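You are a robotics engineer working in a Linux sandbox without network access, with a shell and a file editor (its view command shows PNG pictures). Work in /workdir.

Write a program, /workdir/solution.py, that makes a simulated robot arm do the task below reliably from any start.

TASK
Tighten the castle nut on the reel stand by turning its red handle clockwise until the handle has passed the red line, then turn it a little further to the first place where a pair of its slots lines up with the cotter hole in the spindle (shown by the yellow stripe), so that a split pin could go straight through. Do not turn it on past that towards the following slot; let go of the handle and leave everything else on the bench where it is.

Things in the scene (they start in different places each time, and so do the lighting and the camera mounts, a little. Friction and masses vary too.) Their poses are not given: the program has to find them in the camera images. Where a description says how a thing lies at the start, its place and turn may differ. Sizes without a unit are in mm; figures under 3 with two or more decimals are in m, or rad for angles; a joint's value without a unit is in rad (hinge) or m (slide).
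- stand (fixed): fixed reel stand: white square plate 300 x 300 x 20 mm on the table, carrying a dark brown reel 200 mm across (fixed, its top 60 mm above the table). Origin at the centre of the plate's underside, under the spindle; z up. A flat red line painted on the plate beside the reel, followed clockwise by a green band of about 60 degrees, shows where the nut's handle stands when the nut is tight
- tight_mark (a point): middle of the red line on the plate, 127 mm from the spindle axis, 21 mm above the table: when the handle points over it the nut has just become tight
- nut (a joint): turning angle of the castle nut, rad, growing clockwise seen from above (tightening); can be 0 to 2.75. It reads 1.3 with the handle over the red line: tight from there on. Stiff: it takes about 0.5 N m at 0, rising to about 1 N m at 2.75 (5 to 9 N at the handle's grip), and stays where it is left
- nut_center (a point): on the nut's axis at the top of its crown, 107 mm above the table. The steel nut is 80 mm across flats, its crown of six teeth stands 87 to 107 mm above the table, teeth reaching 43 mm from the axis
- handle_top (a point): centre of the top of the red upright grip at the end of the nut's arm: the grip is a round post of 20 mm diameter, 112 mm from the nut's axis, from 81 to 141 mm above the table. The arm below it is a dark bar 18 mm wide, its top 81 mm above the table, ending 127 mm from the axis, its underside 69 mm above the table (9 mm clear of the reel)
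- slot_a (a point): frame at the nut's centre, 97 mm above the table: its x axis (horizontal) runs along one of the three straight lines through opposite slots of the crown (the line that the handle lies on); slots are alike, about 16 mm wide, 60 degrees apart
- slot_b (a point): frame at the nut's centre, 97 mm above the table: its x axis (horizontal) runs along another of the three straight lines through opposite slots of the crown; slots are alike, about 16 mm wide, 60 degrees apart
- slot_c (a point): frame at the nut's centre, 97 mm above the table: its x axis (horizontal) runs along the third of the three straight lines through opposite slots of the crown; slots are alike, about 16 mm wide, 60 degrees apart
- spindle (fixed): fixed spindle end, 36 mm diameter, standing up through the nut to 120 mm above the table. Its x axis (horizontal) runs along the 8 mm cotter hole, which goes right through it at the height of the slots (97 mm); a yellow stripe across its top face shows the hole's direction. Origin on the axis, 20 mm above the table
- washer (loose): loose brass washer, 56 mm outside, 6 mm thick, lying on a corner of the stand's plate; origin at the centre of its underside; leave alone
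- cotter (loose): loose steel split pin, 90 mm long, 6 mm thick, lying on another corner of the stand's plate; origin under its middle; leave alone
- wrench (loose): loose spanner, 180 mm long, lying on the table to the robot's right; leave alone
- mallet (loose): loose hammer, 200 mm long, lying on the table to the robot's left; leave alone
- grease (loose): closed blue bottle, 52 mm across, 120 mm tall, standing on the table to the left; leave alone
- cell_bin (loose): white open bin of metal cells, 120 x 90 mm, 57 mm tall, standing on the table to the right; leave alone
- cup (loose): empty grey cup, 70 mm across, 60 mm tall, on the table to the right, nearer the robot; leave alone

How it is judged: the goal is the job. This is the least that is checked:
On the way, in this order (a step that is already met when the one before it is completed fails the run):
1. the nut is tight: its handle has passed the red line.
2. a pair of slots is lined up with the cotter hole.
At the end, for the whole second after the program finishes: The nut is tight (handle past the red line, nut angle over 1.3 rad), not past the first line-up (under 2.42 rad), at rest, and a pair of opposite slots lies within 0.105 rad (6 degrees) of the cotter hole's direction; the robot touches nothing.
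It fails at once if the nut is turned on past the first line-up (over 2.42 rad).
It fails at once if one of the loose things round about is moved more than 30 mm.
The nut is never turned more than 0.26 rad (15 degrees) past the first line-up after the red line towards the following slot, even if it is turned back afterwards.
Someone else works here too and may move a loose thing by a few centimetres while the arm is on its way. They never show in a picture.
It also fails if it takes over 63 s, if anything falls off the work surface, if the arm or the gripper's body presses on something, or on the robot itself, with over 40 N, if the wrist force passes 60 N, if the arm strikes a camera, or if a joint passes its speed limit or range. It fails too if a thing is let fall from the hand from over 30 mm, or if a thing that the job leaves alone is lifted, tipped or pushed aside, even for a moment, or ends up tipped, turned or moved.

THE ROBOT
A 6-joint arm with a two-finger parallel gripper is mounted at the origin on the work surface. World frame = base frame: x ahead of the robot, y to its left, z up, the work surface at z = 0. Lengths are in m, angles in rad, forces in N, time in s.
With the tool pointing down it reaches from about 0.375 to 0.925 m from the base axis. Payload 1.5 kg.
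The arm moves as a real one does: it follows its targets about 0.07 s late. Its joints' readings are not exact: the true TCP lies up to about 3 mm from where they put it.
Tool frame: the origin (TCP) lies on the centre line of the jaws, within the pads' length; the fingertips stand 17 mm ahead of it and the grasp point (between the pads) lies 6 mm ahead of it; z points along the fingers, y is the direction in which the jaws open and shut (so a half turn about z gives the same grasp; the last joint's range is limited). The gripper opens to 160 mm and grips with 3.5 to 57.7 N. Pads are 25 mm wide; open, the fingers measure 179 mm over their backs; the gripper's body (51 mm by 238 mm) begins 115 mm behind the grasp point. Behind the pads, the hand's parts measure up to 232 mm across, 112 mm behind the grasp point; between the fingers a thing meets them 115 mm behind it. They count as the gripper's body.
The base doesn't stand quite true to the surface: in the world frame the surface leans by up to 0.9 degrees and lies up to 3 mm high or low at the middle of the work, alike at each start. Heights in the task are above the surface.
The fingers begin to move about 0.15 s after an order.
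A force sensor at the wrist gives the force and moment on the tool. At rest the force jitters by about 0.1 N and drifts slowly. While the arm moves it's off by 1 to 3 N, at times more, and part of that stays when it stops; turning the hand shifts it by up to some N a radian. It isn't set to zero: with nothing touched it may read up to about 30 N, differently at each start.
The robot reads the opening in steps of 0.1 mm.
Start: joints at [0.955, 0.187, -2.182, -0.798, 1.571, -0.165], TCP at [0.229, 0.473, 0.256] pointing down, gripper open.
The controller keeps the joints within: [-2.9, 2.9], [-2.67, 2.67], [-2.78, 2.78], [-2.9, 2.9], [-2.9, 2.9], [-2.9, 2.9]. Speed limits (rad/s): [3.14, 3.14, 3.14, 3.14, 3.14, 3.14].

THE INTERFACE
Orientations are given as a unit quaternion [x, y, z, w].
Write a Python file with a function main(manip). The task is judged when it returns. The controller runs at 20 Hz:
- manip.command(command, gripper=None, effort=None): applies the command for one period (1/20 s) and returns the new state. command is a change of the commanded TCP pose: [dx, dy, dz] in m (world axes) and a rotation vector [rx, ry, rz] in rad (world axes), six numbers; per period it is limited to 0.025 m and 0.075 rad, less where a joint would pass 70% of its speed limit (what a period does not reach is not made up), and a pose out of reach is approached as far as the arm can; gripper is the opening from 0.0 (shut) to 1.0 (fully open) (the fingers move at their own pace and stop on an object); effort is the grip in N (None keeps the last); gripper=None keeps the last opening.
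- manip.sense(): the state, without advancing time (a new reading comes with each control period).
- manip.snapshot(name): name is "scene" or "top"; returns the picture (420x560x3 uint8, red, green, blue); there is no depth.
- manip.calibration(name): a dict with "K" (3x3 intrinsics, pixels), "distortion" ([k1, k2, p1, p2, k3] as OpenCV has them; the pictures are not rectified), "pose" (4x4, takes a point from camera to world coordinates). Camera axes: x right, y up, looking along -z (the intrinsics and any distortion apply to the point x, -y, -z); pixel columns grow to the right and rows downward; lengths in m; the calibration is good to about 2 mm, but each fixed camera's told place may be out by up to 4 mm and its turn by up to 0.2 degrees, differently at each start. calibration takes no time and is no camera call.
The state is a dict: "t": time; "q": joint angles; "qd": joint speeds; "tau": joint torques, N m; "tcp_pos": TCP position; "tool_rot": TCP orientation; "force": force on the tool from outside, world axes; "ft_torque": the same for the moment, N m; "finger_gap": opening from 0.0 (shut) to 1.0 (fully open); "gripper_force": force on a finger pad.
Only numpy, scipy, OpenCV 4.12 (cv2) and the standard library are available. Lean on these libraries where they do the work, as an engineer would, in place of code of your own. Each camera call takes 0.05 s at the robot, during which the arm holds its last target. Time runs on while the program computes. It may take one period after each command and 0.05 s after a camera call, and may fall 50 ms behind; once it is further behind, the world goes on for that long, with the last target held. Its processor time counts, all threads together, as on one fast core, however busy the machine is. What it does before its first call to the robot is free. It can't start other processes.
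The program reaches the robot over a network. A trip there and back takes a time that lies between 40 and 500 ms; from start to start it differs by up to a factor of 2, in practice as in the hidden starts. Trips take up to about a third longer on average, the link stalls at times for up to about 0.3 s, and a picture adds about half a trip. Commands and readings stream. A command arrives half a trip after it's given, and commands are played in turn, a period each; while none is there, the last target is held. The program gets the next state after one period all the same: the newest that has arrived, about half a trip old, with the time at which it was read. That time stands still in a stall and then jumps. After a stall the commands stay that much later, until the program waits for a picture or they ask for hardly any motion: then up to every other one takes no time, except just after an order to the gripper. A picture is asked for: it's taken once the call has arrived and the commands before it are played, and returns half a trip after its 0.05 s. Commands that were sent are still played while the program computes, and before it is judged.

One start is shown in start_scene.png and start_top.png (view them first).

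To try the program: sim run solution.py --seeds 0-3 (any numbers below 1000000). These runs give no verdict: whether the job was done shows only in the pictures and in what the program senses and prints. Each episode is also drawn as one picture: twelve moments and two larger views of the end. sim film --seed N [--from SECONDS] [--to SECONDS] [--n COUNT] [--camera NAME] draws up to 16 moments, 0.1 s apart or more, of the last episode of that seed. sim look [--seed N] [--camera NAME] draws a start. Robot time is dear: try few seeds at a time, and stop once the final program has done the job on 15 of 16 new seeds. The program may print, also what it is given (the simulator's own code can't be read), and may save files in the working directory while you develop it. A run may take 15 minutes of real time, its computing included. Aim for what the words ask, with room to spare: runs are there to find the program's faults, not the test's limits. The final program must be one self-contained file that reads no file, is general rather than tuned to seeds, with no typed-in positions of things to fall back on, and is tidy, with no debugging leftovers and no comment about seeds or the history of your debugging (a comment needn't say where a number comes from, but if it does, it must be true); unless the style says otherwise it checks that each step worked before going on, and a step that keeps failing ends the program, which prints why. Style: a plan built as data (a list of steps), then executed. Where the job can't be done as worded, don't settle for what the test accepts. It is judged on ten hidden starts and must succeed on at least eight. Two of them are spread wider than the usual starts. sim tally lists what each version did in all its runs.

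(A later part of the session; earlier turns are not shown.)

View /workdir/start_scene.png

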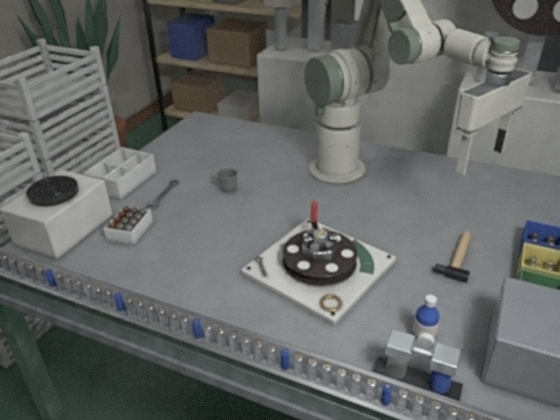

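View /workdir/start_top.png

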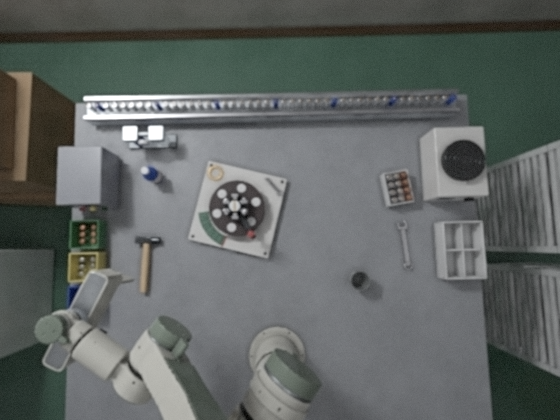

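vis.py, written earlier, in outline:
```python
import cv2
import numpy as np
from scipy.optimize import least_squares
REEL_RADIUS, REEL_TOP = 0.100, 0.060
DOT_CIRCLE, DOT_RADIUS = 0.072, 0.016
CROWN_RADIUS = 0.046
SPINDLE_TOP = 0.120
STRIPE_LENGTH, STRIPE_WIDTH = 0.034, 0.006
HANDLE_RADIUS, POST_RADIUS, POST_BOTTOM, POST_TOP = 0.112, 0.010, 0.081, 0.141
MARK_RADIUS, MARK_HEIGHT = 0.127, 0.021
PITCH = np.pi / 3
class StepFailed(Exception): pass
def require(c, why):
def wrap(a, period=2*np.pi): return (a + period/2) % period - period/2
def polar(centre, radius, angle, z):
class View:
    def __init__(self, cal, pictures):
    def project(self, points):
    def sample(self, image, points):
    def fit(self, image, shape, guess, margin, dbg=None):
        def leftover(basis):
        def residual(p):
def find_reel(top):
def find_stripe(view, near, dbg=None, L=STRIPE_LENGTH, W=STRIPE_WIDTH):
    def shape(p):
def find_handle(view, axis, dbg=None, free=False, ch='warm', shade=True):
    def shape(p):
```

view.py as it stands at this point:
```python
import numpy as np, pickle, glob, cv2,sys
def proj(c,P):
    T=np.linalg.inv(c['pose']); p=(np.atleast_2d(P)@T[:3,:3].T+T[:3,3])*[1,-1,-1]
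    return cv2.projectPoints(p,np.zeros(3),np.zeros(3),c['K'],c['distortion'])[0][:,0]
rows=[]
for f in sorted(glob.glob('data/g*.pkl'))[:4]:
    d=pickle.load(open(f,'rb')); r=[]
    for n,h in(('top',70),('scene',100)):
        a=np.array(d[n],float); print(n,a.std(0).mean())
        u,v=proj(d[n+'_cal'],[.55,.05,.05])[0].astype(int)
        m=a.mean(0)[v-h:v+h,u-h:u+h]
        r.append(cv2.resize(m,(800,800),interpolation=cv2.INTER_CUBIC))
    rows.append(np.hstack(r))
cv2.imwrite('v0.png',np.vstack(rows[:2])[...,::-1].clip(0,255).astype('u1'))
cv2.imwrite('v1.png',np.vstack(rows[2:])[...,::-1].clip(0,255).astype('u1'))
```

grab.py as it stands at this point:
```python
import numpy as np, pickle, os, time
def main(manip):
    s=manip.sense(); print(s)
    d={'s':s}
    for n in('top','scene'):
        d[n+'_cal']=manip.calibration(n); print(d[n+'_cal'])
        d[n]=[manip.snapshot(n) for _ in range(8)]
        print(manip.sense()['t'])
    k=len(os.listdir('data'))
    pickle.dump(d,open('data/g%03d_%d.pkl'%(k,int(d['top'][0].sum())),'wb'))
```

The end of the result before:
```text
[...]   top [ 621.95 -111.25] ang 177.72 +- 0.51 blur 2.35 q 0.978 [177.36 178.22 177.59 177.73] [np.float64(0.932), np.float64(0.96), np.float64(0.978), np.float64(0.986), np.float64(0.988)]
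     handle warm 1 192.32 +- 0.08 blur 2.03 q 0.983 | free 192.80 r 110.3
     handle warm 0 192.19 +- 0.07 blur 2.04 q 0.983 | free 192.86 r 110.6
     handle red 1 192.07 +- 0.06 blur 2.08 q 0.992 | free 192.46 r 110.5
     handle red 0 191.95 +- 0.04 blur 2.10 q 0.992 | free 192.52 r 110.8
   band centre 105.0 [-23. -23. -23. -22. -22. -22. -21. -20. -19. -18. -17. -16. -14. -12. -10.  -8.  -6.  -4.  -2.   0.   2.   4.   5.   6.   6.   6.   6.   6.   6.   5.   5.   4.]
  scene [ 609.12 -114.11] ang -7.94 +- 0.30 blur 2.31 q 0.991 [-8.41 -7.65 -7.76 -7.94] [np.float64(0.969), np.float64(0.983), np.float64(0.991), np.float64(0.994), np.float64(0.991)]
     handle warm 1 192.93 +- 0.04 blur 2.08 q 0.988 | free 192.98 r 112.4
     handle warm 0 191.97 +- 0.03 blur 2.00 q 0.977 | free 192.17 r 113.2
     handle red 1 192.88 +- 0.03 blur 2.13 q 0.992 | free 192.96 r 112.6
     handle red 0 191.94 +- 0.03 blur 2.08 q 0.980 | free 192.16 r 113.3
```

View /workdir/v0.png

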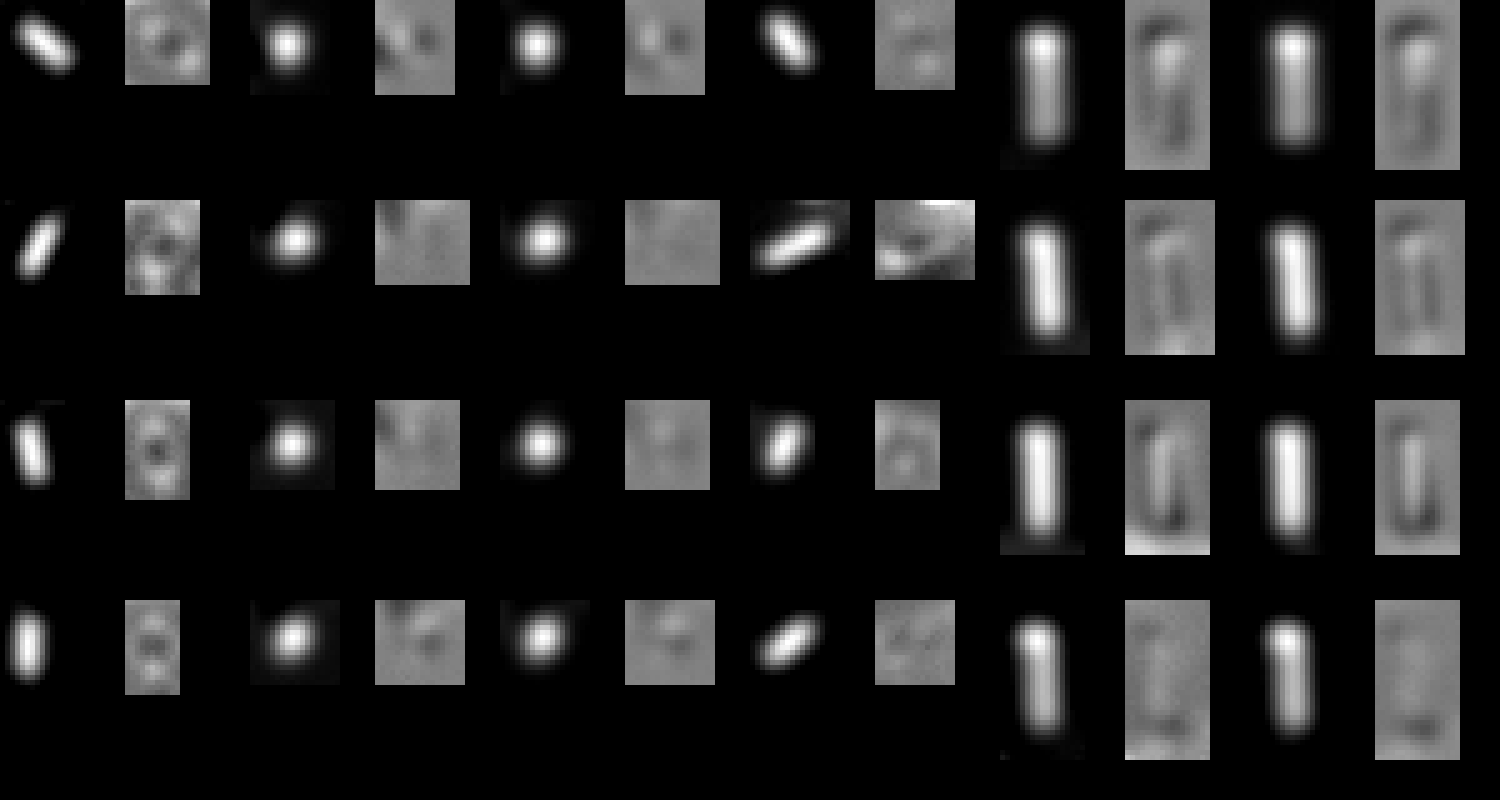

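```bash
cd /workdir; cat > t2.py <<'E'
from vis import *
import pickle,glob,time
np.set_printoptions(precision=2,suppress=True,linewidth=220)
F=sorted(glob.glob('data/g*.pkl'))
d=pickle.load(open(F[2],'rb'))
v=View(d['top_cal'],d['top'])
u0,v0=v.project(np.array([.6025,-.0095,.02])).astype(int); print(u0,v0)
g=v.grey
def edge(col):
    dd=np.abs(np.diff(col)); i=dd.argmax(); w=dd[i-2:i+3]**2; return (w*np.arange(i-2,i+3)).sum()/w.sum()
e=np.array([edge(g[v0+35:v0+55,u]) for u in range(u0-35,u0+35)]); print(e)
e=np.array([edge(g[r,u0+35:u0+55]) for r in range(v0-30,v0+35)]); print(e)
print(g[v0-10,u0+35:u0+55]);
a=np.array(d['top'],float).mean(3); print(a.std(0)[v0-10,u0+35:u0+55]); print(a.mean((1,2)))
for f in F:
  d=pickle.load(open(f,'rb'))
  for n in('top','scene'):
    v=View(d[n+'_cal'],d[n]); c=find_reel(View(d['top_cal'],d['top']))[0]
    p=find_stripe(v,c)[0]; u,w=v.project(np.r_[p[:2],.12]).round().astype(int)
    if f==F[3]:
        print(n); print(v.warm[w-9:w+10,u-9:u+10].round().astype(int));print(v.grey[w-9:w+10,u-9:u+10].round().astype(int))
    print(n,[(L,W,round(float(np.degrees(r[0][2])),1),round(float(r[0][3]),2),round(float(r[1]),3)) for L,W in((.036,.006),(.038,.006),(.04,.006),(.036,.008),(.038,.01)) for r in [find_stripe(v,c,L=L,W=W)]])
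E
python3 t2.py
```

```text
285 180
[8.25 7.73 3.6  8.11 8.28 8.22 8.19 8.2  8.15 8.06 7.94 7.95 7.88 7.82 7.76 7.77 7.43 7.4  7.37 7.35 7.37 7.34 7.28 7.23 7.28 7.18 7.1  7.09 7.06 7.04 7.01 7.03 7.08 6.42 6.31 6.15 6.02 5.99 5.85 5.73 5.68 5.53 5.42
 5.38 5.32 5.25 5.22 5.14 5.13 5.02 4.91 4.89 4.8  4.73 4.66 4.57 4.38 4.29 4.27 4.2  4.12 4.07 3.98 3.99 3.94 3.87 3.86 3.79 3.75 3.36]
[2.98 3.04 3.16 3.2  3.29 3.31 3.37 3.83 3.97 3.87 3.85 3.88 3.98 4.04 4.14 4.22 4.23 4.26 4.33 4.41 4.77 4.89 4.91 4.94 5.06 5.12 5.15 5.2  5.22 5.29 5.6  5.73 5.72 5.86 5.92 5.99 6.02 6.08 6.12 6.18 6.25 6.33 6.67
 6.79 6.83 6.95 6.96 7.03 7.06 7.12 7.19 7.21 7.31 7.63 7.67 7.71 7.76 7.83 7.92 8.04 8.03 8.07 8.14 7.88 3.49]
[180.21 181.46 181.04 181.33 169.96 140.04 103.58  97.62 113.54 126.92 135.58 136.33 137.96 137.5  137.29 136.   137.79 137.67 136.38 136.21]
[0.74 1.55 1.05 1.07 1.11 1.58 2.18 2.1  1.79 0.72 1.1  1.64 1.89 1.32 1.12 1.05 1.   2.15 1.32 1.21]
[104.5  104.5  104.49 104.5  104.5  104.49 104.5  104.5 ]
top [(0.036, 0.006, 47.4, 2.22, 0.984), (0.038, 0.006, 47.3, 2.15, 0.974), (0.04, 0.006, 47.3, 2.15, 0.972), (0.036, 0.008, 47.4, 2.12, 0.971), (0.038, 0.01, 47.3, 2.06, 0.975)]
scene [(0.036, 0.006, 46.4, 2.21, 0.996), (0.038, 0.006, 45.6, 2.21, 0.996), (0.04, 0.006, 44.8, 2.21, 0.991), (0.036, 0.008, 46.2, 2.15, 0.995), (0.038, 0.01, 45.0, 2.04, 0.997)]
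top [(0.036, 0.006, 154.2, 2.02, 0.959), (0.038, 0.006, 154.3, 2.0, 0.972), (0.04, 0.006, 154.2, 1.93, 0.967), (0.036, 0.008, 154.2, 1.96, 0.958), (0.038, 0.01, 154.2, 1.88, 0.97)]
scene [(0.036, 0.006, 154.6, 2.0, 0.895), (0.038, 0.006, 155.7, 2.01, 0.904), (0.04, 0.006, 157.1, 2.0, 0.905), (0.036, 0.008, 154.7, 1.97, 0.894), (0.038, 0.01, 156.4, 1.9, 0.899)]
top [(0.036, 0.006, 12.2, 2.06, 0.974), (0.038, 0.006, 12.1, 2.06, 0.981), (0.04, 0.006, 12.1, 2.07, 0.981), (0.036, 0.008, 12.2, 2.02, 0.973), (0.038, 0.01, 12.2, 1.95, 0.981)]
scene [(0.036, 0.006, 10.8, 2.32, 0.984), (0.038, 0.006, 11.4, 2.32, 0.981), (0.04, 0.006, 12.0, 2.32, 0.974), (0.036, 0.008, 11.4, 2.2, 0.978), (0.038, 0.01, 12.4, 2.1, 0.977)]
top
[[-1 -1 -1 -1 -1  0  0  1  1  0  0 -1 -2 -2 -2 -1  0  0  1]
 [-1 -2 -2 -2 -2 -1  1  1  2  2  1  0 -1 -1 -1 -1  0  1  1]
 [-2 -3 -3 -3 -2  0  1  3  4  5  4  3  1  0 -1 -1  0  0  0]
 [-2 -3 -3 -3 -2  0  2  5  8  9  8  6  3  1  0 -1 -1  0  0]
 [-3 -3 -3 -3 -2  0  4  7 11 13 12 10  6  2  0 -1 -1 -1 -1]
 [-2 -3 -3 -2 -1  1  5 10 14 16 16 12  7  3  1  0 -1 -1 -2]
 [-2 -2 -2 -2 -1  2  6 11 16 19 18 14  9  4  1 -1 -2 -2 -2]
 [-1 -2 -2 -1  0  2  6 11 17 20 19 14  9  4  1 -1 -2 -2 -3]
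 [-2 -2 -2 -1  0  2  6 12 17 20 19 14  9  4  1 -1 -2 -2 -3]
 [-2 -2 -2 -1  0  3  6 12 17 20 19 14  9  4  1 -1 -2 -2 -2]
 [-3 -2 -2 -1  0  2  6 12 17 20 18 14  9  4  1 -1 -2 -2 -2]
 [-3 -2 -2 -1  0  2  6 11 16 19 18 13  8  4  1 -1 -1 -2 -1]
 [-3 -2 -2 -1  0  2  6 10 15 17 16 12  7  3  0 -1 -1 -1 -1]
 [-3 -3 -2 -1  0  2  4  8 13 15 13 10  6  2  0 -1 -2 -1 -1]
 [-2 -3 -2 -1 -1  1  3  6  9 11 10  7  4  1 -1 -2 -2 -2 -1]
 [-2 -2 -2 -1 -1  0  1  3  6  7  6  4  2 -1 -2 -3 -3 -3 -2]
 [-2 -2 -2 -2 -2 -1 -1  1  2  3  3  2  0 -2 -3 -3 -3 -3 -2]
 [-2 -2 -2 -2 -2 -2 -2 -1 -1  0  1  0 -1 -2 -3 -3 -3 -3 -2]
 [-1 -1 -2 -2 -3 -3 -3 -3 -2 -2 -1 -2 -2 -2 -3 -3 -3 -3 -2]]
[[ 93 111 125 121  96  56  36  33  52  88 120 138 144 140 125  99  78  84  93]
 [117 134 142 135 106  66  35  28  46  83 118 136 138 126 101  70  44  47  52]
 [150 153 151 141 117  78  40  35  58  91 123 135 128 104  68  38  29  31  38]
 [173 166 162 152 130  96  66  72 101 122 135 135 119  86  46  22  19  30  44]
 [170 166 169 163 135 110 108 128 147 157 156 149 128  91  49  25  28  54  78]
 [125 130 149 153 131 127 148 166 174 175 172 168 158 130  85  47  50  80 115]
 [ 63  74  98 111 119 148 172 180 180 177 177 178 176 161 125  84  83 107 134]
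 [ 41  40  49  78 126 167 180 181 179 176 176 179 182 176 153 116 112 127 140]
 [ 49  38  42  80 139 176 185 182 177 174 175 180 184 180 162 131 121 131 138]
 [ 85  76  69  92 145 178 185 181 178 175 175 179 184 183 164 127 109 115 123]
 [126 118  99  97 139 175 185 182 179 176 176 180 184 180 158 110  71  70  83]
 [150 138 115  97 127 165 182 184 181 179 179 183 183 173 141  85  35  27  41]
 [154 140 113  85 103 145 173 182 182 180 180 180 176 154 111  60  23  20  27]
 [147 121  90  66  76 111 144 164 169 170 169 165 152 124  87  66  49  35  32]
 [124  90  60  48  57  79 104 124 132 133 129 119 110 102 103 107  92  72  59]
 [ 95  63  44  45  54  76  92  94  90  83  74  74 101 129 140 141 129 115 103]
 [ 78  53  47  51  68  97 118 115  92  59  38  61 117 157 167 157 149 145 139]
 [ 75  57  53  67  92 121 141 141 117  72  28  45 101 148 167 163 157 157 150]
 [ 77  68  72  95 123 144 153 150 127  77  29  23  63 116 157 170 166 154 135]]
top [(0.036, 0.006, 177.8, 2.31, 0.986), (0.038, 0.006, 177.9, 2.34, 0.988), (0.04, 0.006, 178.1, 2.36, 0.984), (0.036, 0.008, 177.8, 2.27, 0.986), (0.038, 0.01, -2.2, 2.23, 0.989)]
scene
[[-3 -3 -3 -3 -3 -3 -3 -3 -3 -3 -3 -2 -3 -2 -2 -2 -2 -1 -1]
 [-3 -3 -3 -3 -3 -3 -3 -3 -3 -2 -2 -2 -2 -1 -1 -1 -1 -1 -1]
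 [-3 -3 -3 -3 -3 -3 -3 -2 -2 -2 -1  0  0  0  0  0  0  0 -1]
 [-3 -3 -3 -3 -3 -2 -2 -2 -1  0  1  2  3  3  2  1  0  0  0]
 [-3 -3 -2 -2 -2 -2 -1  0  1  3  5  6  7  6  5  3  1  0  0]
 [-2 -2 -2 -2 -1 -1  0  2  4  7 10 12 12 11  8  5  2  0 -1]
 [-2 -2 -1 -1 -1  0  2  5  8 12 16 17 17 14 10  6  3  0 -1]
 [-1 -1 -1  0  1  3  5  9 13 18 21 22 20 16 11  6  3  0 -1]
 [-1  0  0  1  3  6  9 14 18 22 24 23 20 15 10  5  2  0 -1]
 [-1  0  1  2  5  8 13 18 22 24 24 21 17 12  7  4  1  0 -2]
 [-1  0  1  4  7 11 16 20 23 23 21 17 12  8  5  2  0 -1 -2]
 [-1  0  1  4  8 12 17 20 21 20 16 12  8  5  2  0 -1 -1 -2]
 [-1  0  1  4  8 12 15 17 17 14 11  7  4  2  0 -1 -1 -2 -2]
 [-2 -1  1  3  6  9 12 12 11  9  6  3  1  0 -1 -1 -2 -2 -2]
 [-1 -1  0  1  3  5  7  7  6  4  2  1  0 -1 -2 -2 -2 -2 -2]
 [-1 -1 -1  0  1  2  3  2  2  1  0 -1 -1 -2 -2 -2 -2 -2 -2]
 [-2 -2 -2 -1 -1  0  0  0  0 -1 -2 -2 -2 -2 -2 -2 -2 -2 -2]
 [-2 -2 -2 -2 -2 -1 -1 -1 -1 -2 -2 -2 -2 -2 -2 -2 -2 -2 -2]
 [-2 -3 -3 -3 -2 -2 -2 -2 -2 -2 -2 -2 -2 -2 -2 -2 -2 -2 -2]]
[[119 119 119 118 119 119 117 117 115 116 115 116 114 113 113 114 118 116 100]
 [119 119 119 118 119 119 118 118 116 116 114 114 114 116 119 127 134 126 101]
 [119 120 119 118 119 118 118 115 114 114 116 121 127 133 142 151 152 135  96]
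 [121 120 119 116 115 115 112 110 109 110 124 141 153 158 164 167 156 123  81]
 [121 120 118 112 107 107 104 103 102 108 132 157 168 168 166 160 138 100  69]
 [120 118 111 105  99  98 100 103 105 111 132 154 163 156 143 130 105  83  74]
 [113 106  99  97 101 107 111 115 119 123 136 150 155 144 119  94  76  79  90]
 [ 93  85  83  97 114 121 125 127 129 134 144 154 157 145 122  97  81  85  97]
 [ 71  67  79 105 124 130 130 132 139 148 155 157 150 140 130 118  99  92 103]
 [ 65  66  85 116 131 134 134 141 149 158 157 148 138 133 135 133 114  99 109]
 [ 79  77  93 119 134 138 142 152 158 158 149 135 130 135 147 147 120  95 100]
 [ 95  90  95 114 130 142 150 157 155 146 136 131 138 153 166 154 120  81  74]
 [101  89  87 101 120 137 149 150 144 135 130 135 150 172 174 146 106  70  56]
 [ 92  75  69  86 106 120 132 135 132 126 128 131 150 166 156 125  91  69  66]
 [ 74  59  59  78  93 104 112 118 120 119 117 120 128 136 126 107  85  76  81]
 [ 62  54  56  77  91  95 102 104 107 107 108 111 114 114 108  96  86  83  95]
 [ 68  69  71  82  89  91  94  97  98  98 101 103 105 105 100  92  85  83  92]
 [ 87  92  96 101  97  88  86  88  91  91  95  98  98  98  91  85  80  74  73]
 [102 113 127 130 109  85  75  78  82  89  92  94  97  95  89  78  74  65  60]]
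scene [(0.036, 0.006, -6.6, 2.31, 0.994), (0.038, 0.006, -5.4, 2.34, 0.991), (0.04, 0.006, -4.3, 2.35, 0.984), (0.036, 0.008, -6.3, 2.28, 0.993), (0.038, 0.01, -4.8, 2.25, 0.991)]
```

```bash
cd /workdir; cat > grab.py <<'E'
import numpy as np, pickle, os
def main(manip):
    d={}
    for n in('top','scene'):
        d[n+'_cal']=manip.calibration(n)
        d[n]=[manip.snapshot(n) for _ in range(3)]
    pickle.dump(d,open('data/g%03d_%d.pkl'%(len(os.listdir('data')),int(d['top'][0].sum())),'wb'))
E
sim run grab.py --seeds 4-23 | grep seed | tr '\n' ' '; ls data | wc -l
cat > t3.py <<'E'
from vis import *
import pickle,glob,time
np.set_printoptions(precision=2,suppress=True,linewidth=220)
F=sorted(glob.glob('data/g*.pkl'))
d=pickle.load(open(F[2],'rb'))
v=View(d['top_cal'],d['top']); g=v.grey;u0,v0=285,180
def edge(c):
    t=145; i=np.argmax(c<t); return i-1+(c[i-1]-t)/(c[i-1]-c[i])
e=np.array([edge(g[r,u0+35:u0+55]) for r in range(v0-30,v0+10)]); print(e)
T=[]
for f in F:
    d=pickle.load(open(f,'rb')); V={n:View(d[n+'_cal'],d[n]) for n in('top','scene')}
    c,*sc=find_reel(V['top']); print(c,np.array(sc),end=' | ')
    r=[]
    for n,v in V.items():
        u,w=v.project(np.r_[c,.12]).round().astype(int); r.append(cv2.resize(v.rgb[w-16:w+16,u-16:u+16],None,fx=6,fy=6,interpolation=cv2.INTER_CUBIC))
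    T.append(np.hstack(r))
cv2.imwrite('v0.png',np.vstack([np.hstack(T[i:i+4]) for i in range(0,24,4)])[...,::-1].clip(0,255).astype('u1'))
E
python3 t3.py
```

View /workdir/v0.png

```text
seed 4: ran (2.81 s) seed 5: ran (2.95 s) seed 6: ran (3.0 s) seed 7: ran (2.68 s) seed 8: ran (2.72 s) seed 9: ran (2.63 s) seed 10: ran (3.28 s) seed 11: ran (3.26 s) seed 12: ran (3.48 s) seed 13: ran (2.84 s) seed 14: ran (2.62 s) seed 15: ran (3.03 s) seed 16: ran (3.35 s) seed 17: ran (3.35 s) seed 18: ran (3.06 s) seed 19: ran (2.72 s) seed 20: ran (3.01 s) seed 21: ran (3.23 s) seed 22: ran (2.85 s) seed 23: ran (2.97 s) 24
[3.17 3.26 3.3  3.23 0.27 3.14 3.22 0.04 1.23 3.67 3.84 4.01 4.12 4.19 4.28 4.35 4.42 4.49 4.62 4.71 4.83 4.97 5.08 5.19 5.27 5.33 5.4  5.44 5.46 5.52 5.62 5.75 5.86 5.96 6.07 6.08 6.17 6.24 6.27 6.32]
[0.6  0.09] [0.77 0.43] | [ 0.62 -0.1 ] [0.76 0.45] | [ 0.6  -0.01] [0.72 0.36] | [ 0.62 -0.11] [0.76 0.49] | [0.54 0.06] [0.76 0.43] | [0.59 0.21] [0.58 0.34] | [ 0.6  -0.03] [0.77 0.42] | [ 0.57 -0.17] [0.73 0.52] | [ 0.64 -0.04] [0.76 0.48] | [0.58 0.21] [0.72 0.4 ] | [ 0.58 -0.18] [0.74 0.41] | [0.55 0.1 ] [0.76 0.39] | [0.52 0.14] [0.7  0.39] | [0.49 0.21] [0.7  0.44] | [ 0.55 -0.  ] [0.67 0.35] | [ 0.56 -0.01] [0.66 0.35] | [0.64 0.01] [0.68 0.41] | [ 0.57 -0.08] [0.8  0.48] | [0.58 0.15] [0.7  0.36] | [0.55 0.12] [0.81 0.44] | [ 0.64 -0.11] [0.73 0.38] | [0.58 0.11] [0.63 0.37] | [0.57 0.16] [0.67 0.33] | [ 0.62 -0.04] [0.65 0.35] |
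```

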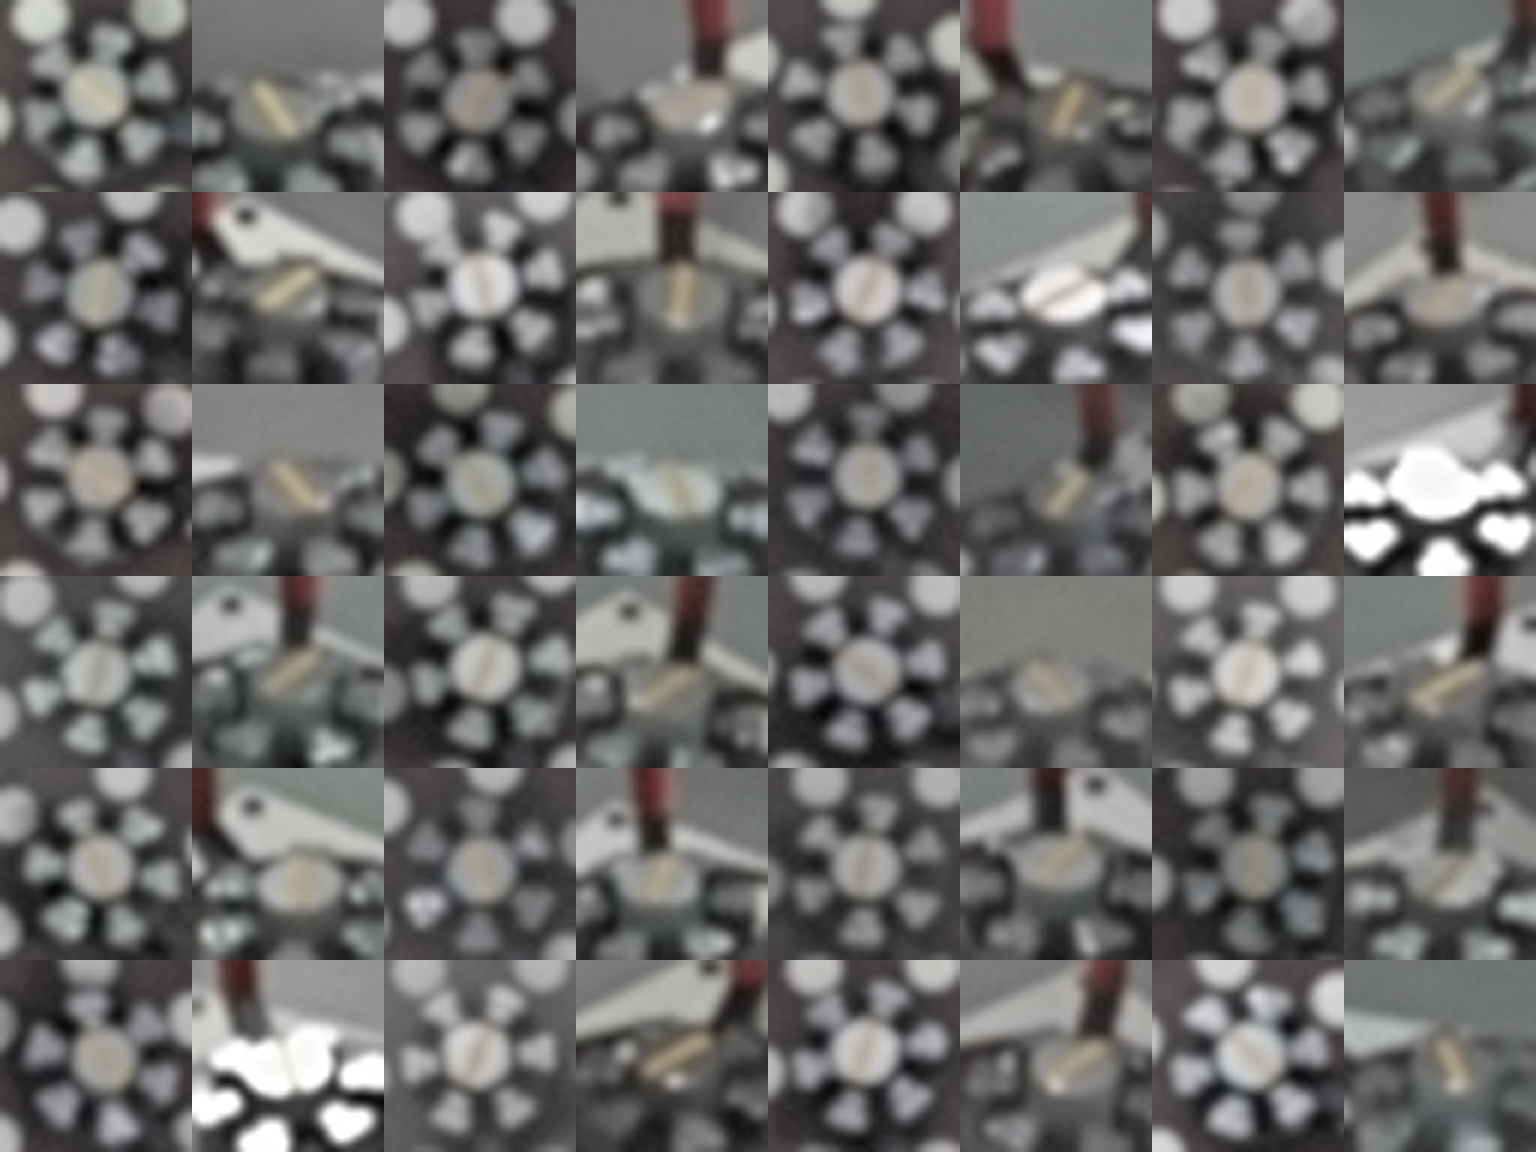

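```bash
cd /workdir; cat > t4.py <<'E'
from vis import *
import pickle,glob,time
np.set_printoptions(precision=2,suppress=True,linewidth=220)
F=sorted(glob.glob('data/g*.pkl'))
def stripe(view, near, W=.008, margin=4, L=None):
    disc = polar(near, *np.meshgrid(np.arange(0, 0.022, 0.002), np.arange(0, 2*np.pi, 0.15)), SPINDLE_TOP)
    centre = disc.reshape(-1, 3)[view.sample(cv2.GaussianBlur(view.rgb[...,1]-view.rgb[...,2], (0, 0), 2.0), disc).argmax(), :2]
    along, across = (g.ravel() for g in np.meshgrid(np.linspace(-0.475, 0.475, 20), np.array([-1,0,1])/3 * W))
    def shape(p):
        bar=along*(L or p[3])+1j*across
        return polar(p[:2], abs(bar), np.angle(bar) + p[2], SPINDLE_TOP), [np.ones(bar.size)]
    turns = np.arange(0, np.pi, 0.1)
    turn = turns[view.sample(view.warm, np.array([shape([*centre, t,.036])[0] for t in turns])).sum(axis=1).argmax()]
    return view.fit(view.warm, shape, [*centre, turn]+([] if L else [.037]), margin)
DD=[]
for f in F:
    d=pickle.load(open(f,'rb')); V={n:View(d[n+'_cal'],d[n]) for n in('top','scene')}
    DD.append((V,find_reel(V['top'])[0]))
for name,wt,gam,kw in [('base',[.6,.4,-1],1,{}),('m3',[.6,.4,-1],1,dict(margin=3)),('m5',[.6,.4,-1],1,dict(margin=5)),('G-B',[0,1,-1],1,{}),('mid',[.3,.7,-1],1,{}),('R-B',[1,0,-1],1,{}),('lin',[.6,.4,-1],2.2,{}),('g1.5',[.6,.4,-1],1.5,{}),('W6',[.6,.4,-1],1,dict(W=.006)),('W10',[.6,.4,-1],1,dict(W=.01)),('L38',[.6,.4,-1],1,dict(L=.038))]:
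    E=[]
    for i,(V,c) in enumerate(DD):
        r=[]
        for v in V.values():
            v.warm=((v.rgb/255)**gam*255)@np.float32(wt)
            try:r.append(stripe(v,c,**kw))
            except Exception as e: r.append((np.full(5,np.nan),0,np.full(5,np.nan)))
        e=np.degrees(wrap(r[0][0][2]-r[1][0][2],np.pi))
        if name=='base': print(i,'%6.2f'%e,*['| %s a %6.1f L %.1f b %.2f q %.3f sd %.2f'%((p[:2]-c)*1e3,np.degrees(p[2]),p[3]*1e3,p[4],q,np.degrees(s[2])) for p,q,s in r])
        if i not in(11,20):E.append(e)
    E=np.array(E); print(name,'mean %.2f sd %.2f'%(E.mean(),E.std()),E.round(1))
E
python3 t4.py
```

```text
0   1.70 | [1.37 0.74] a   47.3 L 38.2 b 2.11 q 0.975 sd 0.44 | [10.99 -2.28] a   45.6 L 37.4 b 2.14 q 0.997 sd 0.13
1  -3.75 | [2.13 0.63] a  154.2 L 41.0 b 1.94 q 0.976 sd 0.37 | [-1.71  8.55] a  158.0 L 41.3 b 1.98 q 0.905 sd 0.94
2   1.07 | [2.51 2.42] a   12.1 L 39.5 b 2.07 q 0.991 sd 0.24 | [3.9  4.77] a   11.0 L 35.1 b 2.21 q 0.979 sd 0.56
3   3.94 | [2.   0.76] a  177.9 L 37.5 b 2.27 q 0.989 sd 0.31 | [-10.98  -2.1 ] a   -6.1 L 36.5 b 2.29 q 0.992 sd 0.28
4  -0.63 | [-1.44 -0.2 ] a  166.7 L 39.8 b 2.12 q 0.993 sd 0.21 | [-2.22 -4.05] a  167.3 L 38.3 b 2.13 q 0.987 sd 0.39
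5  -1.63 | [5.39 1.16] a   13.6 L 47.7 b 1.74 q 0.946 sd 0.45 | [-1.91  2.37] a   15.3 L 40.4 b 2.01 q 0.959 sd 0.47
6 -17.47 | [-1.    1.54] a  157.4 L 39.7 b 2.39 q 0.982 sd 0.40 | [-140.54   12.64] a   -5.1 L 349.3 b 2.64 q 0.815 sd 0.67
7 -10.35 | [0.78 1.55] a    3.8 L 37.8 b 2.05 q 0.989 sd 0.27 | [3.   0.59] a   14.1 L 47.5 b 2.01 q 0.899 sd 0.86
8   1.02 | [ 3.62 -0.79] a   55.8 L 38.2 b 2.26 q 0.985 sd 0.38 | [0.57 3.52] a   54.7 L 36.3 b 2.16 q 0.991 sd 0.28
9  -0.07 | [-1.18  0.74] a   34.3 L 37.2 b 2.27 q 0.976 sd 0.47 | [4.81 3.94] a   34.4 L 37.5 b 2.18 q 0.995 sd 0.21
10   1.27 | [2.99 1.22] a    9.3 L 38.5 b 2.20 q 0.976 sd 0.39 | [5.69 6.39] a    8.0 L 36.8 b 2.19 q 0.956 sd 0.70
11 -45.92 | [0.03 0.5 ] a  151.6 L 39.4 b 2.14 q 0.994 sd 0.23 | [-32.16  -7.48] a   17.6 L 145.1 b 8.53 q 0.711 sd 1.49
12  -0.77 | [1.28 0.09] a  163.9 L 41.4 b 1.83 q 0.960 sd 0.47 | [-5.36 -0.12] a  164.6 L 36.9 b 2.09 q 0.980 sd 0.51
13  -4.21 | [ 3.38 -0.23] a  161.9 L 41.7 b 2.06 q 0.979 sd 0.34 | [4.97 0.5 ] a  166.1 L 38.1 b 2.13 q 0.976 sd 0.55
14   4.52 | [ 2.77 -0.47] a   55.0 L 41.4 b 1.90 q 0.971 sd 0.40 | [ 6.11 -0.97] a   50.5 L 39.7 b 1.70 q 0.936 sd 0.60
15  -1.33 | [3.29 1.07] a  161.7 L 38.9 b 2.16 q 0.988 sd 0.30 | [5.08 3.17] a  163.1 L 36.9 b 2.10 q 0.977 sd 0.53
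16   0.45 | [ 0.26 -2.76] a   24.3 L 40.8 b 1.97 q 0.989 sd 0.27 | [8.85 8.7 ] a   23.9 L 39.4 b 1.84 q 0.993 sd 0.22
17  -2.05 | [-0.14  0.32] a   16.1 L 37.8 b 1.99 q 0.976 sd 0.36 | [ 7.35 -5.04] a   18.1 L 41.9 b 1.94 q 0.918 sd 0.84
18  -1.11 | [2.89 1.4 ] a  172.4 L 42.6 b 1.77 q 0.946 sd 0.51 | [-5.24 -1.66] a  173.6 L 37.6 b 1.86 q 0.968 sd 0.48
19  -3.37 | [ 1.64 -0.44] a  174.9 L 38.6 b 2.09 q 0.985 sd 0.33 | [6.08 3.48] a   -1.7 L 41.8 b 1.93 q 0.926 sd 0.73
20   6.86 | [ 1.09 -2.66] a   41.8 L 36.6 b 2.34 q 0.982 sd 0.46 | [-0.59 -1.78] a   35.0 L 46.4 b 2.16 q 0.463 sd 2.50
21  -0.06 | [1.87 3.08] a  156.4 L 38.1 b 2.34 q 0.988 sd 0.36 | [-4.41 -1.54] a  156.5 L 39.3 b 2.13 q 0.988 sd 0.33
22  -3.25 | [4.57 0.05] a  162.6 L 39.3 b 2.08 q 0.960 sd 0.54 | [-2.59  6.57] a  165.8 L 39.8 b 2.05 q 0.962 sd 0.55
23  -2.75 | [ 2.98 -1.63] a   44.1 L 39.3 b 1.85 q 0.958 sd 0.50 | [-0.29  3.91] a   46.8 L 33.2 b 2.18 q 0.977 sd 0.53
base mean -1.76 sd 4.57 [  1.7  -3.7   1.1   3.9  -0.6  -1.6 -17.5 -10.3   1.   -0.1   1.3  -0.8  -4.2   4.5  -1.3   0.5  -2.1  -1.1  -3.4  -0.1  -3.2  -2.7]
m3 mean -1.82 sd 5.21 [  1.7  -3.6   1.3   4.1  -0.8  -1.2 -21.7  -9.5   1.1   0.1   1.3  -0.8  -4.    4.4  -1.3   0.5  -1.8  -1.2  -2.9  -0.1  -3.1  -2.6]
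m5 mean -1.78 sd 4.49 [  1.6  -3.6   0.7   3.8  -0.6  -1.8 -16.9 -10.8   0.9  -0.3   1.2  -0.7  -4.2   4.6  -1.3   0.4  -1.9  -1.   -3.4  -0.1  -3.3  -2.6]
G-B mean -1.73 sd 5.62 [ -0.3  -2.3   1.4   2.8  -0.7  -0.9 -24.  -10.4   0.6  -0.8   1.9   2.7  -2.2   4.4  -1.    0.1  -1.3  -0.2  -2.4  -0.1  -2.7  -2.8]
mid mean -1.78 sd 5.14 [  0.8  -3.    1.2   3.4  -0.6  -1.3 -21.4 -10.3   0.8  -0.4   1.6   0.8  -3.3   4.5  -1.2   0.3  -1.6  -0.7  -2.9  -0.1  -3.   -2.8]
R-B mean -1.92 sd 4.49 [  2.6  -4.5   1.    4.5  -0.6  -2.1 -15.8 -10.7   1.2   0.2   0.9  -2.5  -5.3   4.5  -1.5   0.7  -2.9  -1.5  -4.   -0.1  -3.5  -2.7]
lin mean -1.03 sd 4.33 [  0.4   0.7  -0.2   1.6  -1.3  -0.5 -20.1  -2.6   0.2  -1.4  -1.2   1.2  -0.4   2.3  -1.2   0.9   1.1  -0.4   0.6  -1.   -1.4   0.1]
g1.5 mean -1.28 sd 4.27 [  1.   -1.3   0.5   2.8  -1.2  -0.8 -19.1  -5.9   0.6  -0.4   0.1   0.5  -1.8   3.4  -0.8   0.5  -0.2  -0.8  -1.5  -0.6  -1.7  -1.4]
W6 mean -1.59 sd 4.54 [  1.4  -3.3   1.7   4.4  -0.2  -1.4 -17.5  -9.7   0.5  -0.4   1.8  -0.3  -3.8   4.2  -1.    0.5  -1.9  -0.7  -3.1   0.2  -2.9  -3.3]
W10 mean -1.95 sd 4.61 [  2.2  -4.    0.5   3.3  -1.1  -1.6 -17.6 -10.6   1.6   0.2   0.5  -1.3  -4.5   5.   -1.8   0.3  -2.5  -1.6  -3.7  -0.5  -3.7  -2.1]
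L38 mean -1.16 sd 3.28 [  2.   -1.9   0.2   3.   -0.6  -1.4 -12.1  -6.5   1.7   0.1   0.8  -1.4  -4.2   4.   -2.    0.5  -0.9  -1.4  -2.    0.4  -2.5  -1.2]
```

```bash
cd /workdir; cat > t5.py <<'E'
from vis import *
import pickle,glob,time
np.set_printoptions(precision=2,suppress=True,linewidth=220)
F=sorted(glob.glob('data/g*.pkl'))
def fit(self, image, shape, guess, margin, s1, gam, pre):
        outline = self.project(shape(guess)[0])
        low = np.floor(outline.min(axis=0) - margin).astype(int)
        high = np.ceil(outline.max(axis=0) + margin).astype(int) + 1
        cols, rows = np.arange(low[0], high[0]), np.arange(low[1], high[1])
        window = np.ix_(rows, cols)
        seen = image[window].ravel()
        gain=(np.maximum(cv2.GaussianBlur(self.grey,(0,0),pre)[window],40)/128)**(1-gam)
        backdrop = np.c_[np.ones(seen.size), cv2.GaussianBlur(self.grey,(0,0),1.8)[window].ravel()]
        def leftover(basis):
            return seen - basis @ np.linalg.lstsq(basis, seen, rcond=None)[0]
        def residual(p):
            points, layers = shape(p[:-1])
            u, v = self.project(points).T
            across = np.exp(-0.5 * ((cols[:, None] - u) / s1) ** 2)
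            down = np.exp(-0.5 * ((rows[:, None] - v) / s1) ** 2)
            return leftover(np.column_stack([backdrop] + [cv2.GaussianBlur((down * w) @ across.T*gain,(15,15),abs(p[-1]),borderType=cv2.BORDER_CONSTANT).ravel() for w in layers]))
        r = least_squares(residual, [*guess, 1.7], x_scale="jac", max_nfev=25)
        cov=np.linalg.inv(r.jac.T@r.jac)*r.fun.var()
        return r.x, 1 - r.fun.var() / leftover(backdrop).var(), np.sqrt(np.diag(cov))
def stripe(view, near, W=.008, margin=4, L=None, s1=.9,gam=2.2,pre=.4):
    disc = polar(near, *np.meshgrid(np.arange(0, 0.022, 0.002), np.arange(0, 2*np.pi, 0.15)), SPINDLE_TOP)
    centre = disc.reshape(-1, 3)[view.sample(cv2.GaussianBlur(view.rgb[...,1]-view.rgb[...,2], (0, 0), 2.0), disc).argmax(), :2]
    along, across = (g.ravel() for g in np.meshgrid(np.linspace(-0.475, 0.475, 20), np.array([-1,0,1])/3 * W))
    def shape(p):
        bar=along*(L or p[3])+1j*across
        return polar(p[:2], abs(bar), np.angle(bar) + p[2], SPINDLE_TOP), [np.ones(bar.size)]
    turns = np.arange(0, np.pi, 0.1)
    turn = turns[view.sample(view.warm, np.array([shape([*centre, t,.036])[0] for t in turns])).sum(axis=1).argmax()]
    return fit(view,view.warm, shape, [*centre, turn]+([] if L else [.036]), margin,s1,gam,pre)
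DD=[]
for f in F:
    d=pickle.load(open(f,'rb')); V={n:View(d[n+'_cal'],d[n]) for n in('top','scene')}
    DD.append((V,find_reel(V['top'])[0]))
for name,wt,kw in [('base',[.6,.4,-1],{})]+[(str(k),[.6,.4,-1],k) for k in (dict(L=.034),dict(L=.035),dict(L=.036),dict(W=.005),dict(s1=.7),dict(s1=1.2),dict(gam=1.8),dict(gam=2.6),dict(pre=.8),dict(margin=3))]+[('mid',[.3,.7,-1],{})]:
    E=[];Q=[]
    for i,(V,c) in enumerate(DD):
        r=[]
        for v in V.values():
            v.warm=v.rgb@np.float32(wt)
            try:r.append(stripe(v,c,**kw))
            except Exception as e: r.append((np.full(5,np.nan),0,np.full(5,np.nan)))
        e=np.degrees(wrap(r[0][0][2]-r[1][0][2],np.pi))
        if name=='base': print(i,'%6.2f'%e,*['| %s a %6.1f L %.1f b %.2f q %.3f sd %.2f'%((p[:2]-c)*1e3,np.degrees(p[2]),p[3]*1e3,p[4],q,np.degrees(s[2])) for p,q,s in r])
        if i not in(6,11,20):E.append(e);Q.append([r[0][1],r[1][1]])
    E=np.array(E); print(name,'mean %.2f sd %.2f'%(E.mean(),E.std()),100*np.median(Q,0),E.round(1))
E
python3 t5.py
```

```text
0   1.38 | [1.58 1.03] a   47.4 L 35.7 b 1.89 q 0.965 sd 0.42 | [10.97 -2.21] a   46.0 L 35.5 b 1.87 q 0.998 sd 0.10
1  -2.18 | [1.42 1.12] a  154.4 L 36.1 b 1.72 q 0.964 sd 0.40 | [-1.15  8.55] a  156.6 L 38.2 b 1.77 q 0.907 sd 0.89
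2   0.74 | [2.38 2.46] a   12.4 L 35.8 b 1.89 q 0.989 sd 0.24 | [4.1  4.91] a   11.6 L 34.3 b 1.96 q 0.979 sd 0.49
3   2.89 | [1.92 0.77] a  177.6 L 34.7 b 2.14 q 0.985 sd 0.31 | [-11.09  -2.13] a   -5.3 L 35.5 b 2.08 q 0.992 sd 0.25
4  -0.68 | [-1.15 -0.21] a  166.3 L 35.5 b 1.96 q 0.992 sd 0.20 | [-1.75 -3.91] a  167.0 L 36.2 b 1.82 q 0.993 sd 0.26
5  -1.17 | [4.77 1.02] a   13.4 L 38.8 b 1.60 q 0.940 sd 0.55 | [0.2  3.02] a   14.6 L 36.4 b 1.68 q 0.953 sd 0.45
6 -18.86 | [-0.55  1.27] a  157.5 L 35.7 b 2.26 q 0.975 sd 0.41 | [51.22 -2.26] a   -3.7 L 263.8 b 1.93 q 0.781 sd 0.66
7  -7.08 | [0.44 1.54] a    3.7 L 34.9 b 1.94 q 0.992 sd 0.22 | [4.8  1.45] a   10.8 L 39.6 b 1.75 q 0.899 sd 0.92
8   0.61 | [ 3.88 -0.29] a   55.9 L 35.3 b 2.07 q 0.979 sd 0.37 | [0.65 3.73] a   55.3 L 35.4 b 1.90 q 0.994 sd 0.20
9  -0.07 | [-0.65  1.07] a   34.9 L 33.9 b 2.19 q 0.983 sd 0.37 | [4.63 3.79] a   35.0 L 35.2 b 2.01 q 0.995 sd 0.22
10   0.74 | [2.97 1.23] a    9.6 L 34.2 b 2.13 q 0.972 sd 0.40 | [5.93 6.47] a    8.8 L 33.9 b 1.96 q 0.958 sd 0.67
11 -45.19 | [0.23 0.32] a  151.7 L 36.3 b 1.95 q 0.993 sd 0.22 | [-49.7  -12.85] a   16.9 L 161.3 b 4.61 q 0.683 sd 1.53
12  -0.76 | [0.97 0.37] a  163.3 L 36.7 b 1.69 q 0.968 sd 0.43 | [-4.97 -0.05] a  164.1 L 36.1 b 1.84 q 0.982 sd 0.42
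13  -2.20 | [ 3.39 -0.28] a  161.8 L 36.8 b 1.89 q 0.979 sd 0.32 | [6.61 0.2 ] a  164.0 L 36.2 b 1.88 q 0.982 sd 0.42
14   3.51 | [ 3.04 -0.32] a   54.9 L 36.9 b 1.74 q 0.969 sd 0.39 | [ 6.72 -0.49] a   51.3 L 37.9 b 1.39 q 0.950 sd 0.50
15  -0.94 | [3.45 1.01] a  161.8 L 36.1 b 1.99 q 0.985 sd 0.31 | [5.5  3.17] a  162.7 L 35.7 b 1.85 q 0.977 sd 0.46
16   0.58 | [ 0.48 -2.74] a   24.4 L 36.8 b 1.78 q 0.987 sd 0.26 | [8.84 8.6 ] a   23.8 L 36.9 b 1.61 q 0.994 sd 0.21
17  -0.68 | [-0.1   0.42] a   15.8 L 34.6 b 1.86 q 0.988 sd 0.24 | [ 8.8  -4.34] a   16.4 L 37.5 b 1.67 q 0.912 sd 0.86
18  -0.91 | [2.79 1.3 ] a  172.5 L 37.1 b 1.58 q 0.944 sd 0.51 | [-4.72 -1.75] a  173.4 L 36.4 b 1.60 q 0.970 sd 0.44
19  -2.54 | [ 2.27 -0.6 ] a  174.7 L 35.1 b 1.97 q 0.989 sd 0.24 | [6.71 3.69] a   -2.7 L 37.5 b 1.74 q 0.923 sd 0.83
20  24.18 | [ 1.35 -2.46] a   41.4 L 33.8 b 2.22 q 0.982 sd 0.42 | [-1.1 -1.7] a   17.2 L 32.0 b 3.31 q 0.514 sd 7.19
21  -0.05 | [2.39 2.98] a  156.4 L 35.4 b 2.20 q 0.983 sd 0.40 | [-3.91 -1.53] a  156.5 L 36.8 b 1.83 q 0.993 sd 0.23
22  -2.14 | [ 4.87 -0.07] a  162.2 L 35.7 b 2.01 q 0.974 sd 0.40 | [-0.48  6.23] a  164.4 L 37.6 b 1.76 q 0.966 sd 0.47
23  -1.64 | [ 3.69 -0.9 ] a   43.9 L 36.1 b 1.69 q 0.954 sd 0.50 | [0.39 4.49] a   45.6 L 33.2 b 1.88 q 0.979 sd 0.44
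base mean -0.60 sd 2.13 [97.89 97.86] [ 1.4 -2.2  0.7  2.9 -0.7 -1.2 -7.1  0.6 -0.1  0.7 -0.8 -2.2  3.5 -0.9  0.6 -0.7 -0.9 -2.5 -0.1 -2.1 -1.6]
{'L': 0.034} mean 0.04 sd 1.63 [97.74 97.64] [ 0.8  0.1  0.8  4.1  0.4 -1.1 -4.6  0.2 -0.7  0.7 -0.  -1.6  2.4 -0.1  0.8 -0.  -0.1 -0.9  1.7 -0.9 -1.2]
{'L': 0.035} mean -0.20 sd 1.66 [97.82 97.68] [ 1.2 -0.5  0.5  3.2 -0.  -1.2 -5.2  0.5 -0.  -0.1 -0.4 -1.9  2.7 -0.6  0.7 -0.2 -0.4 -1.4  1.1 -1.1 -0.9]
{'L': 0.036} mean -0.41 sd 1.75 [97.76 97.66] [ 1.6 -0.7  0.1  2.4 -0.5 -1.1 -5.7  0.8  0.6 -0.8 -0.8 -2.2  3.  -1.1  0.7 -0.4 -0.8 -1.8  0.4 -1.5 -0.7]
{'W': 0.005} mean -0.41 sd 2.19 [98.26 98.13] [ 1.  -2.1  1.6  3.8  0.  -1.3 -6.8  0.  -0.6  1.9 -0.3 -2.   3.1 -0.4  0.7 -0.7 -0.5 -2.3  0.6 -1.9 -2.4]
{'s1': 0.7} mean -0.69 sd 2.33 [97.91 97.86] [ 1.5 -2.7  0.8  3.1 -0.7 -1.2 -7.6  0.7 -0.1  0.9 -1.  -2.7  3.8 -1.   0.5 -1.  -1.  -2.8  0.1 -2.5 -1.8]
{'s1': 1.2} mean -0.38 sd 1.73 [97.82 97.78] [ 1.1 -1.   0.7  2.4 -0.7 -1.1 -5.9  0.4 -0.   0.4 -0.2 -1.3  3.  -0.8  0.7 -0.  -0.6 -2.  -0.3 -1.5 -1.4]
{'gam': 1.8} mean -0.73 sd 2.38 [97.88 97.85] [ 1.5 -2.7  0.8  3.2 -0.7 -1.3 -7.9  0.7 -0.   1.1 -0.9 -2.8  3.7 -1.1  0.5 -1.2 -1.  -2.8  0.  -2.5 -1.9]
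{'gam': 2.6} mean -0.47 sd 1.88 [97.9  97.84] [ 1.3 -1.6  0.7  2.5 -0.7 -1.1 -6.3  0.5 -0.1  0.4 -0.5 -1.6  3.3 -0.8  0.6 -0.2 -0.8 -2.3 -0.1 -1.8 -1.4]
{'pre': 0.8} mean -0.66 sd 2.19 [97.98 97.86] [ 1.4 -2.2  0.7  3.  -0.9 -1.1 -7.3  0.6 -0.1  0.8 -0.8 -2.4  3.6 -1.2  0.6 -0.8 -0.9 -2.5 -0.3 -2.2 -1.8]
{'margin': 3} mean -0.54 sd 2.11 [98.68 98.58] [ 1.4 -2.1  1.   3.  -0.8 -1.  -7.   0.6  0.1  0.6 -0.8 -2.2  3.5 -0.9  0.6 -0.6 -1.1 -2.1 -0.  -2.2 -1.5]
mid mean -0.52 sd 2.07 [98.24 98.09] [ 0.6 -1.9  0.9  2.5 -0.7 -1.1 -7.3  0.4 -0.4  1.   0.7 -1.5  3.4 -0.8  0.4 -0.5 -0.6 -2.2 -0.  -2.  -1.6]
```

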